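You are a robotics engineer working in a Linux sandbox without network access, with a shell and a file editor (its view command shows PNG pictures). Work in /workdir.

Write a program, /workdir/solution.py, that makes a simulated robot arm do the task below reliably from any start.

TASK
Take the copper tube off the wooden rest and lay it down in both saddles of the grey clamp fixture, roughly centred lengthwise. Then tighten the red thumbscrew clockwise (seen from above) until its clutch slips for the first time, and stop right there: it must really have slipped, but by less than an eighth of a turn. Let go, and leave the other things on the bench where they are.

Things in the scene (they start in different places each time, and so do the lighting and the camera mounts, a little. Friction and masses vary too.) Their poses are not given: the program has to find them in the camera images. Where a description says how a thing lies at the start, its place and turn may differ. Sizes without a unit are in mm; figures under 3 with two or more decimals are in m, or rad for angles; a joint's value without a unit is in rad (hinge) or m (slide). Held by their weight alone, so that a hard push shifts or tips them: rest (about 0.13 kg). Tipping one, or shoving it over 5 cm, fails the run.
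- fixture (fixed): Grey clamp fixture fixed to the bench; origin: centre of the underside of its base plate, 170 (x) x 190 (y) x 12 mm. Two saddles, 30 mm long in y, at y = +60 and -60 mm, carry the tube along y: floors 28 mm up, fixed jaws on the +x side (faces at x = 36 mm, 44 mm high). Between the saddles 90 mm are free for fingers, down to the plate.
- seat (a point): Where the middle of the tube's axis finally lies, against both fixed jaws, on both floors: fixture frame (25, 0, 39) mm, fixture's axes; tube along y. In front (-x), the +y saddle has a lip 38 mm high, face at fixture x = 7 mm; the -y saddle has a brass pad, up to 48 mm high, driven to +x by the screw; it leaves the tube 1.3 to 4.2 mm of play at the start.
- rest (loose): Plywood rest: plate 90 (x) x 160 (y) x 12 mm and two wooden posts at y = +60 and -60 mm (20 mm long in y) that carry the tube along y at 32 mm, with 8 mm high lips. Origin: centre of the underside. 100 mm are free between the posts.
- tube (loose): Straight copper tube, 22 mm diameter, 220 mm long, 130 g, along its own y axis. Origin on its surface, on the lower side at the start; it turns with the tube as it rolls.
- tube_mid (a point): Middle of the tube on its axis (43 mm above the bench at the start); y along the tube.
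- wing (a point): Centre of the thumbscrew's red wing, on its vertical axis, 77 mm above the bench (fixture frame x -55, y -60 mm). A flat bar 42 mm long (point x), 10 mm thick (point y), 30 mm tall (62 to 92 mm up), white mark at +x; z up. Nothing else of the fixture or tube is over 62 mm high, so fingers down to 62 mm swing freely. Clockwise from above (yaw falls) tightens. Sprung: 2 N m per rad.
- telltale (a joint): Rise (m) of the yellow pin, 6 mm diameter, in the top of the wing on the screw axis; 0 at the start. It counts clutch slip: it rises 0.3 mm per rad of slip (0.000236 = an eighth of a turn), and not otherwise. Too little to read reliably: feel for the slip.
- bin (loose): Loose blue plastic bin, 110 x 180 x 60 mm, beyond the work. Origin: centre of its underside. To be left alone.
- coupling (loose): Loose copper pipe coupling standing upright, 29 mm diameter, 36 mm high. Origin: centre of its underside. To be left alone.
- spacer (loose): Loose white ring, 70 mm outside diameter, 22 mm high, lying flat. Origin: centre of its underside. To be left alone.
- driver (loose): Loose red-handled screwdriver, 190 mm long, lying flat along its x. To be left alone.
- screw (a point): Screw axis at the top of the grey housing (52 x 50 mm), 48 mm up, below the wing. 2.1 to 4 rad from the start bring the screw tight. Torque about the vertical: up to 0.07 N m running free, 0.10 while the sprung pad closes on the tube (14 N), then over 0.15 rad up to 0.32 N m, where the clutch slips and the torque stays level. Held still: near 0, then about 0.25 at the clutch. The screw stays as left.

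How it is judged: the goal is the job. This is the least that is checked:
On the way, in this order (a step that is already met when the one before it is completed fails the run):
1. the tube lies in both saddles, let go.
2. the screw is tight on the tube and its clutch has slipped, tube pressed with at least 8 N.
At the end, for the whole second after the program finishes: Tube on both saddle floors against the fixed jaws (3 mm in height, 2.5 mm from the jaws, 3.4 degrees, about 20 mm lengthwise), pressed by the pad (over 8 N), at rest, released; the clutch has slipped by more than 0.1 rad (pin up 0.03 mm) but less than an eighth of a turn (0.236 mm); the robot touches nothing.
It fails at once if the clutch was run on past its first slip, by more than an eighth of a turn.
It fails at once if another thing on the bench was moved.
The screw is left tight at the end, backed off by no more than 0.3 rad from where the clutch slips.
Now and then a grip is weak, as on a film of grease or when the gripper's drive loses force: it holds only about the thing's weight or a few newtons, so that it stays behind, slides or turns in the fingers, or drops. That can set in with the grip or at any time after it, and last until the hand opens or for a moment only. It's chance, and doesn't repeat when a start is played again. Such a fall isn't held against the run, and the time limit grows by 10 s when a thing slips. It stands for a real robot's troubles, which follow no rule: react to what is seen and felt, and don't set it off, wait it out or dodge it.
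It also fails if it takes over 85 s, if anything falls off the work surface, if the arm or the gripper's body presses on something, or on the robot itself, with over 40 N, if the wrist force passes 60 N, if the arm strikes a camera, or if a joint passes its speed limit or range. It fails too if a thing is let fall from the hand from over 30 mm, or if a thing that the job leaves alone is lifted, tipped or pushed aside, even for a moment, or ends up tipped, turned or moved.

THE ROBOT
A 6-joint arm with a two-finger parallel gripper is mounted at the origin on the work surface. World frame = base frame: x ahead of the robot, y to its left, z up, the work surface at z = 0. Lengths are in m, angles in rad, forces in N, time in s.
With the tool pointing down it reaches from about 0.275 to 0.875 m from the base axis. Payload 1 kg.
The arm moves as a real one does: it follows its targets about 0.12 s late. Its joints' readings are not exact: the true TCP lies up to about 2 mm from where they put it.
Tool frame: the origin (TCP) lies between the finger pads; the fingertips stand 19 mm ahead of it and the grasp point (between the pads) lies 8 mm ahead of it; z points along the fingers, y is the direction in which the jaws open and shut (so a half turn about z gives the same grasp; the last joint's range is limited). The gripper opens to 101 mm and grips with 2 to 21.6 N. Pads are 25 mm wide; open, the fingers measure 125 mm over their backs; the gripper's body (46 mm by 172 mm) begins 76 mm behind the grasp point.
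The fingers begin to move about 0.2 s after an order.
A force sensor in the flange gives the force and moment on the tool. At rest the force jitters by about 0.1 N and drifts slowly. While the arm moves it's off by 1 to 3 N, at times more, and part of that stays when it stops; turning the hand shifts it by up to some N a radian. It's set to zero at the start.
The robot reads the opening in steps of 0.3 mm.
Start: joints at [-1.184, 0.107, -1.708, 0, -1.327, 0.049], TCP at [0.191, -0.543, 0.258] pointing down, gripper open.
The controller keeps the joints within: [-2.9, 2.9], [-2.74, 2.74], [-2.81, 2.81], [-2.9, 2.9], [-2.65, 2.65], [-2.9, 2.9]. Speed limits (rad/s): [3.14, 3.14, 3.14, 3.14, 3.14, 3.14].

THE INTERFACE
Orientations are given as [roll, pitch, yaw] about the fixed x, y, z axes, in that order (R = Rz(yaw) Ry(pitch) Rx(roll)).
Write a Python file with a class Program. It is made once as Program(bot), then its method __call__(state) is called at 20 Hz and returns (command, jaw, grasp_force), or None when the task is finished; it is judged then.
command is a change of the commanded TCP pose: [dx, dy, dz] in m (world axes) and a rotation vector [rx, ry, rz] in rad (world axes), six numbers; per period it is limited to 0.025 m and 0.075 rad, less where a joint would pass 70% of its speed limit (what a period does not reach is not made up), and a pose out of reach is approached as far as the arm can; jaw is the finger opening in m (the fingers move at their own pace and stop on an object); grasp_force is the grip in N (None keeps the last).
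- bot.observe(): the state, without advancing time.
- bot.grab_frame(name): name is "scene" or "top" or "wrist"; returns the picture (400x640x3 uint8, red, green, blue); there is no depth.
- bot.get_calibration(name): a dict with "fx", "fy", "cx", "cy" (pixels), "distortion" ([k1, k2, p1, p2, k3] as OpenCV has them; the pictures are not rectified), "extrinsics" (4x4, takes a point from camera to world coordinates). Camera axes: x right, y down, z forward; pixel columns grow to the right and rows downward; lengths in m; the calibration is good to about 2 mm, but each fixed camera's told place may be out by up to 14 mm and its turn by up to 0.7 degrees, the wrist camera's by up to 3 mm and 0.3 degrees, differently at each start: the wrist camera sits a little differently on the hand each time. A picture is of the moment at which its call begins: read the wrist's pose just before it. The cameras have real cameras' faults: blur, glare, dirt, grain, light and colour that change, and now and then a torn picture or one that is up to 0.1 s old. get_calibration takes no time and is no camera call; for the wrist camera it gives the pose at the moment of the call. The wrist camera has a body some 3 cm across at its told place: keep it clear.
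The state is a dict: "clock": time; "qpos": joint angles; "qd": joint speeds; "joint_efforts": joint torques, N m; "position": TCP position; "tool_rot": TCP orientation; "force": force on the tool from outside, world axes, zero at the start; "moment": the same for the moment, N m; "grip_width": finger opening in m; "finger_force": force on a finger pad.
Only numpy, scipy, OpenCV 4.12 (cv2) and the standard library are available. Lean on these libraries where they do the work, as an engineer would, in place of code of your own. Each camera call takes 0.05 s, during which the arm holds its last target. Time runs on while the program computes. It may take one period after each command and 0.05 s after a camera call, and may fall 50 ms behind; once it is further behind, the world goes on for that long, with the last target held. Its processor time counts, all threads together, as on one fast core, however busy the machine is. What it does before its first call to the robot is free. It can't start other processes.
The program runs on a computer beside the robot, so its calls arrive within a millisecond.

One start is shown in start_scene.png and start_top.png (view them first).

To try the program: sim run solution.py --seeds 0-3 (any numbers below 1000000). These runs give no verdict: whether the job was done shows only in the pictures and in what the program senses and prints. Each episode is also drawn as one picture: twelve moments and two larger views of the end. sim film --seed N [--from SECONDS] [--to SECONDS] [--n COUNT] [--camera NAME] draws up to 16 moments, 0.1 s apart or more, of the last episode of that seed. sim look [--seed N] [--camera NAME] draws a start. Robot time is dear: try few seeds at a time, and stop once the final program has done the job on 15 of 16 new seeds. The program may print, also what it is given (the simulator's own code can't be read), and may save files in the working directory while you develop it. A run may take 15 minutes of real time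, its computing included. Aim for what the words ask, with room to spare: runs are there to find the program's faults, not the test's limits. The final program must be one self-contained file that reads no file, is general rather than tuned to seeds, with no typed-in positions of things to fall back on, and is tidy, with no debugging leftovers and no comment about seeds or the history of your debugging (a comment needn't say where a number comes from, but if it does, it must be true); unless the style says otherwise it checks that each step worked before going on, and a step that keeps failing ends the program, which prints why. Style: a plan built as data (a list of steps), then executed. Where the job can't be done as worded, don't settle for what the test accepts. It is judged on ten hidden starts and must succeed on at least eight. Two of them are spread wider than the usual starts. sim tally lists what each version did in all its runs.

```bash
cd /workdir; ls -la; sim --help; nproc; python3 -c "import cv2,scipy,sys;print(cv2.__version__,scipy.__version__,sys.version)"
```

View /workdir/start_scene.png

View /workdir/start_top.png

```text
total 648
drwxr-xr-x  3 agent agent   4096 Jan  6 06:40 .
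drwxr-xr-x 23 root  root    4096 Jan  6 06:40 ..
drwxr-xr-x  2 agent agent   4096 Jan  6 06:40 pics
-rw-r--r--  1 agent agent 328328 Jan  1  1970 start_scene.png
-rw-r--r--  1 agent agent 316842 Jan  1  1970 start_top.png
usage: sim [-h] {run,look,film,tally} ...

positional arguments:
  {run,look,film,tally}

options:
  -h, --help            show this help message and exit
4
4.12.0 1.16.1 3.13.15 (main, Aug  5 2026, 12:25:43) [GCC 15.3.0]
```

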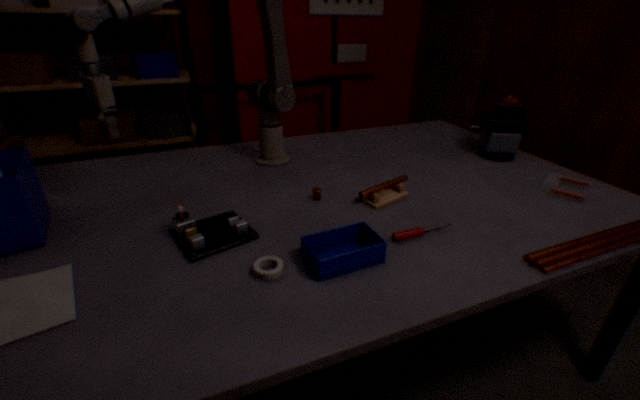

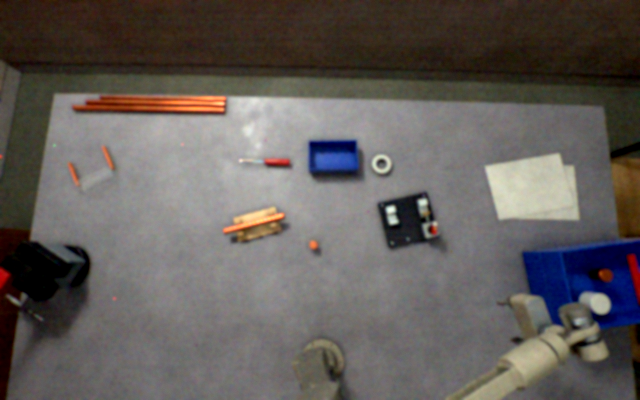

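```bash
cd /workdir; for c in run look film tally; do sim $c --help; done; sim look --seed 1; sim look --seed 2 --camera top; sim look --seed 2 --camera wrist; ls pics
```

```text
usage: sim run [-h] [--seeds SEEDS] [--film] program

positional arguments:
  program

options:
  -h, --help     show this help message and exit
  --seeds SEEDS
  --film
usage: sim look [-h] [--seed SEED] [--camera CAMERA]

options:
  -h, --help       show this help message and exit
  --seed SEED
  --camera CAMERA
usage: sim film [-h] [--seed SEED] [--from START] [--to STOP] [--n N]
                [--camera CAMERA]

options:
  -h, --help       show this help message and exit
  --seed SEED
  --from START
  --to STOP
  --n N
  --camera CAMERA
usage: sim tally [-h] [program]

positional arguments:
  program

options:
  -h, --help  show this help message and exit
picture: /workdir/pics/look_1.png
picture: /workdir/pics/look_2.png
picture: /workdir/pics/look_3.png
look_1.png
look_2.png
look_3.png
```

View /workdir/pics/look_1.png

View /workdir/pics/look_2.png

View /workdir/pics/look_3.png

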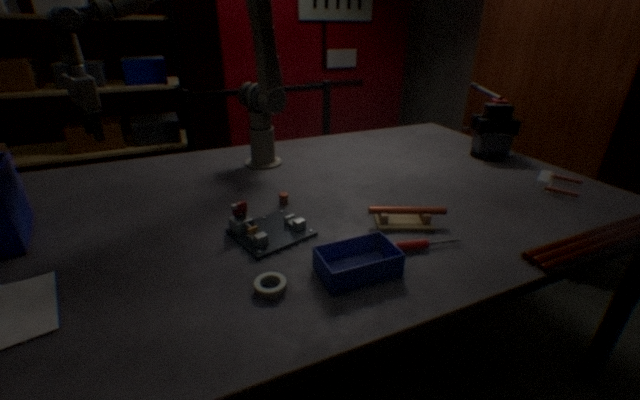

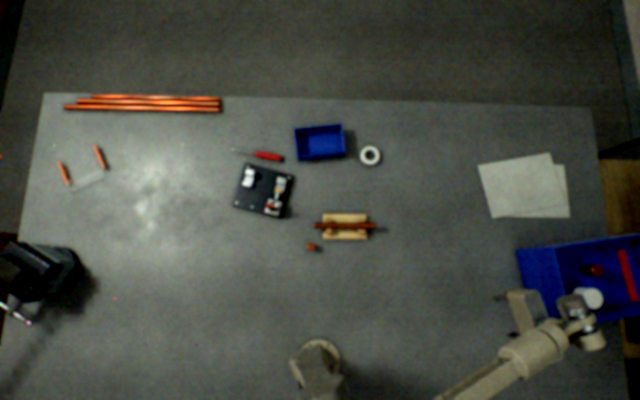

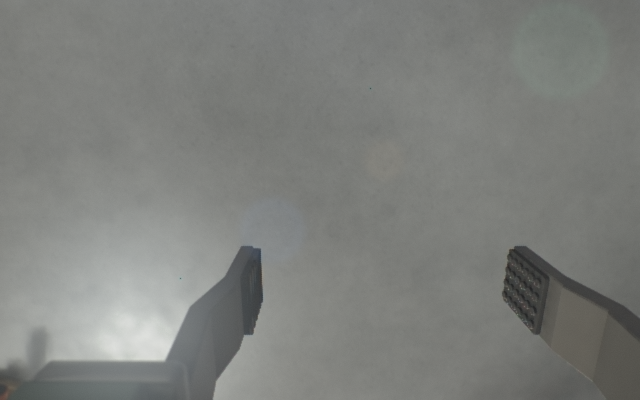

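```bash
cd /workdir; mkdir -p d; cat > probe0.py <<'E'
import numpy as np, pickle, time
class Program:
    def __init__(s,bot): s.bot=bot
    def __call__(s,st):
        b=s.bot
        d={'st':st}
        for n in ['top','scene','wrist']:
            d[n]=(b.get_calibration(n),[b.grab_frame(n) for _ in range(3 if n=='top' else 1)])
        pickle.dump(d,open('d/p0_%d.pkl'%time.time_ns(),'wb'))
        return None
E
sim run probe0.py --seeds 0-11; ls d; python3 -c "
import pickle,glob,numpy as np
np.set_printoptions(precision=4,suppress=True)
for f in sorted(glob.glob('d/p0*'))[:2]:
  d=pickle.load(open(f,'rb'));print(d['st'])
  for n in ['top','scene','wrist']:print(n,d[n][0])
"
```

```text
seed 0: ran (1.55 s)
  peaks (forces smoothed over 0.04 s; joint_speed as a share of its limit): {'wrist_N': 0.5, 'joint_speed': 0.01}
seed 1: ran (1.55 s)
  peaks (forces smoothed over 0.04 s; joint_speed as a share of its limit): {'wrist_N': 0.5, 'joint_speed': 0.01}
seed 2: ran (1.55 s)
  peaks (forces smoothed over 0.04 s; joint_speed as a share of its limit): {'wrist_N': 0.5, 'joint_speed': 0.01}
seed 3: ran (1.55 s)
  peaks (forces smoothed over 0.04 s; joint_speed as a share of its limit): {'wrist_N': 0.5, 'joint_speed': 0.01}
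seed 4: ran (1.55 s)
  peaks (forces smoothed over 0.04 s; joint_speed as a share of its limit): {'wrist_N': 0.5, 'joint_speed': 0.01}
seed 5: ran (1.55 s)
  peaks (forces smoothed over 0.04 s; joint_speed as a share of its limit): {'wrist_N': 0.5, 'joint_speed': 0.01}
seed 6: ran (1.55 s)
  peaks (forces smoothed over 0.04 s; joint_speed as a share of its limit): {'wrist_N': 0.5, 'joint_speed': 0.01}
seed 7: ran (1.55 s)
  peaks (forces smoothed over 0.04 s; joint_speed as a share of its limit): {'wrist_N': 0.5, 'joint_speed': 0.01}
seed 8: ran (1.55 s)
  peaks (forces smoothed over 0.04 s; joint_speed as a share of its limit): {'wrist_N': 0.5, 'joint_speed': 0.01}
seed 9: ran (1.55 s)
  peaks (forces smoothed over 0.04 s; joint_speed as a share of its limit): {'wrist_N': 0.5, 'joint_speed': 0.01}
seed 10: ran (1.55 s)
  peaks (forces smoothed over 0.04 s; joint_speed as a share of its limit): {'wrist_N': 0.5, 'joint_speed': 0.01}
seed 11: ran (1.55 s)
  peaks (forces smoothed over 0.04 s; joint_speed as a share of its limit): {'wrist_N': 0.5, 'joint_speed': 0.01}
12 run
p0_1799217678046343833.pkl
p0_1799217678199025469.pkl
p0_1799217679034038366.pkl
p0_1799217680597844229.pkl
p0_1799217685001875187.pkl
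p0_1799217687041156521.pkl
p0_1799217687088701098.pkl
p0_1799217689138932982.pkl
p0_1799217693169834258.pkl
p0_1799217694597129206.pkl
p0_1799217694831741222.pkl
p0_1799217696190771283.pkl
{'clock': 0.0, 'qpos': array([-1.1841,  0.1164, -1.722 ,  0.0025, -1.3267,  0.049 ]), 'qd': array([-0.0007,  0.0147, -0.0211,  0.0046,  0.0002,  0.002 ]), 'joint_efforts': array([ -0.0363, -16.4354,  13.6076,  -0.6048,  -0.0772,   0.0152]), 'position': array([ 0.1889, -0.5366,  0.2444]), 'tool_rot': array([-3.1403,  0.0235, -1.2337]), 'force': array([0., 0., 0.]), 'moment': array([0.0078, 0.0052, 0.0029]), 'finger_force': 0.0, 'grip_width': 0.100734}
top {'fx': 334.8571428571429, 'fy': 334.8571428571429, 'cx': 323.7857142857143, 'cy': 199.5, 'distortion': array([-0.0212,  0.    ,  0.    ,  0.    ,  0.    ]), 'extrinsics': array([[-0.0199, -0.9822,  0.1866,  0.3256],
       [-0.9998,  0.0212,  0.0048,  0.0073],
       [-0.0086, -0.1865, -0.9824,  1.2232],
       [ 0.    ,  0.    ,  0.    ,  1.    ]])}
scene {'fx': 358.1666666666667, 'fy': 358.00000000000006, 'cx': 320.3333333333333, 'cy': 199.83333333333334, 'distortion': array([-0.028 ,  0.0185,  0.    ,  0.    ,  0.    ]), 'extrinsics': array([[ 0.4069,  0.4081, -0.8173,  1.3651],
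       [ 0.9134, -0.1713,  0.3692, -0.3618],
       [ 0.0106, -0.8967, -0.4424,  0.5122],
       [ 0.    ,  0.    ,  0.    ,  1.    ]])}
wrist {'fx': 389.89, 'fy': 389.47, 'cx': 322.25, 'cy': 198.93, 'distortion': array([-0.055 ,  0.063 , -0.001 ,  0.0001, -0.0207]), 'extrinsics': array([[-0.9437, -0.3175, -0.0932,  0.2366],
       [-0.3309,  0.9043,  0.2696, -0.5974],
       [-0.0013,  0.2852, -0.9585,  0.3716],
       [ 0.    ,  0.    ,  0.    ,  1.    ]])}
{'clock': 0.0, 'qpos': array([-1.1841,  0.1164, -1.7219,  0.0025, -1.3267,  0.049 ]), 'qd': array([-0.001 ,  0.0129, -0.0167,  0.0058, -0.0013, -0.0027]), 'joint_efforts': array([ -0.0398, -16.4498,  13.5989,  -0.6076,  -0.0937,  -0.0118]), 'position': array([ 0.1889, -0.5366,  0.2444]), 'tool_rot': array([-3.1403,  0.0235, -1.2337]), 'force': array([0., 0., 0.]), 'moment': array([-0.0001,  0.0011,  0.0009]), 'finger_force': 0.0, 'grip_width': 0.100734}
top {'fx': 334.8571428571429, 'fy': 334.8571428571429, 'cx': 323.7857142857143, 'cy': 199.5, 'distortion': array([-0.0212,  0.    ,  0.    ,  0.    ,  0.    ]), 'extrinsics': array([[ 0.0106, -0.9826,  0.1855,  0.3439],
       [-0.9996, -0.0152, -0.0233,  0.02  ],
       [ 0.0257, -0.1852, -0.9824,  1.239 ],
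       [ 0.    ,  0.    ,  0.    ,  1.    ]])}
scene {'fx': 358.1666666666667, 'fy': 358.00000000000006, 'cx': 320.3333333333333, 'cy': 199.83333333333334, 'distortion': array([-0.028 ,  0.0185,  0.    ,  0.    ,  0.    ]), 'extrinsics': array([[ 0.3726,  0.4261, -0.8244,  1.3746],
       [ 0.9278, -0.1873,  0.3225, -0.3265],
       [-0.017 , -0.8851, -0.4652,  0.5336],
       [ 0.    ,  0.    ,  0.    ,  1.    ]])}
wrist {'fx': 389.89, 'fy': 389.47, 'cx': 322.25, 'cy': 198.93, 'distortion': array([-0.055 ,  0.063 , -0.001 ,  0.0001, -0.0207]), 'extrinsics': array([[-0.9437, -0.3175, -0.0932,  0.2366],
       [-0.3309,  0.9043,  0.2696, -0.5974],
       [-0.0013,  0.2852, -0.9585,  0.3716],
       [ 0.    ,  0.    ,  0.    ,  1.    ]])}
```

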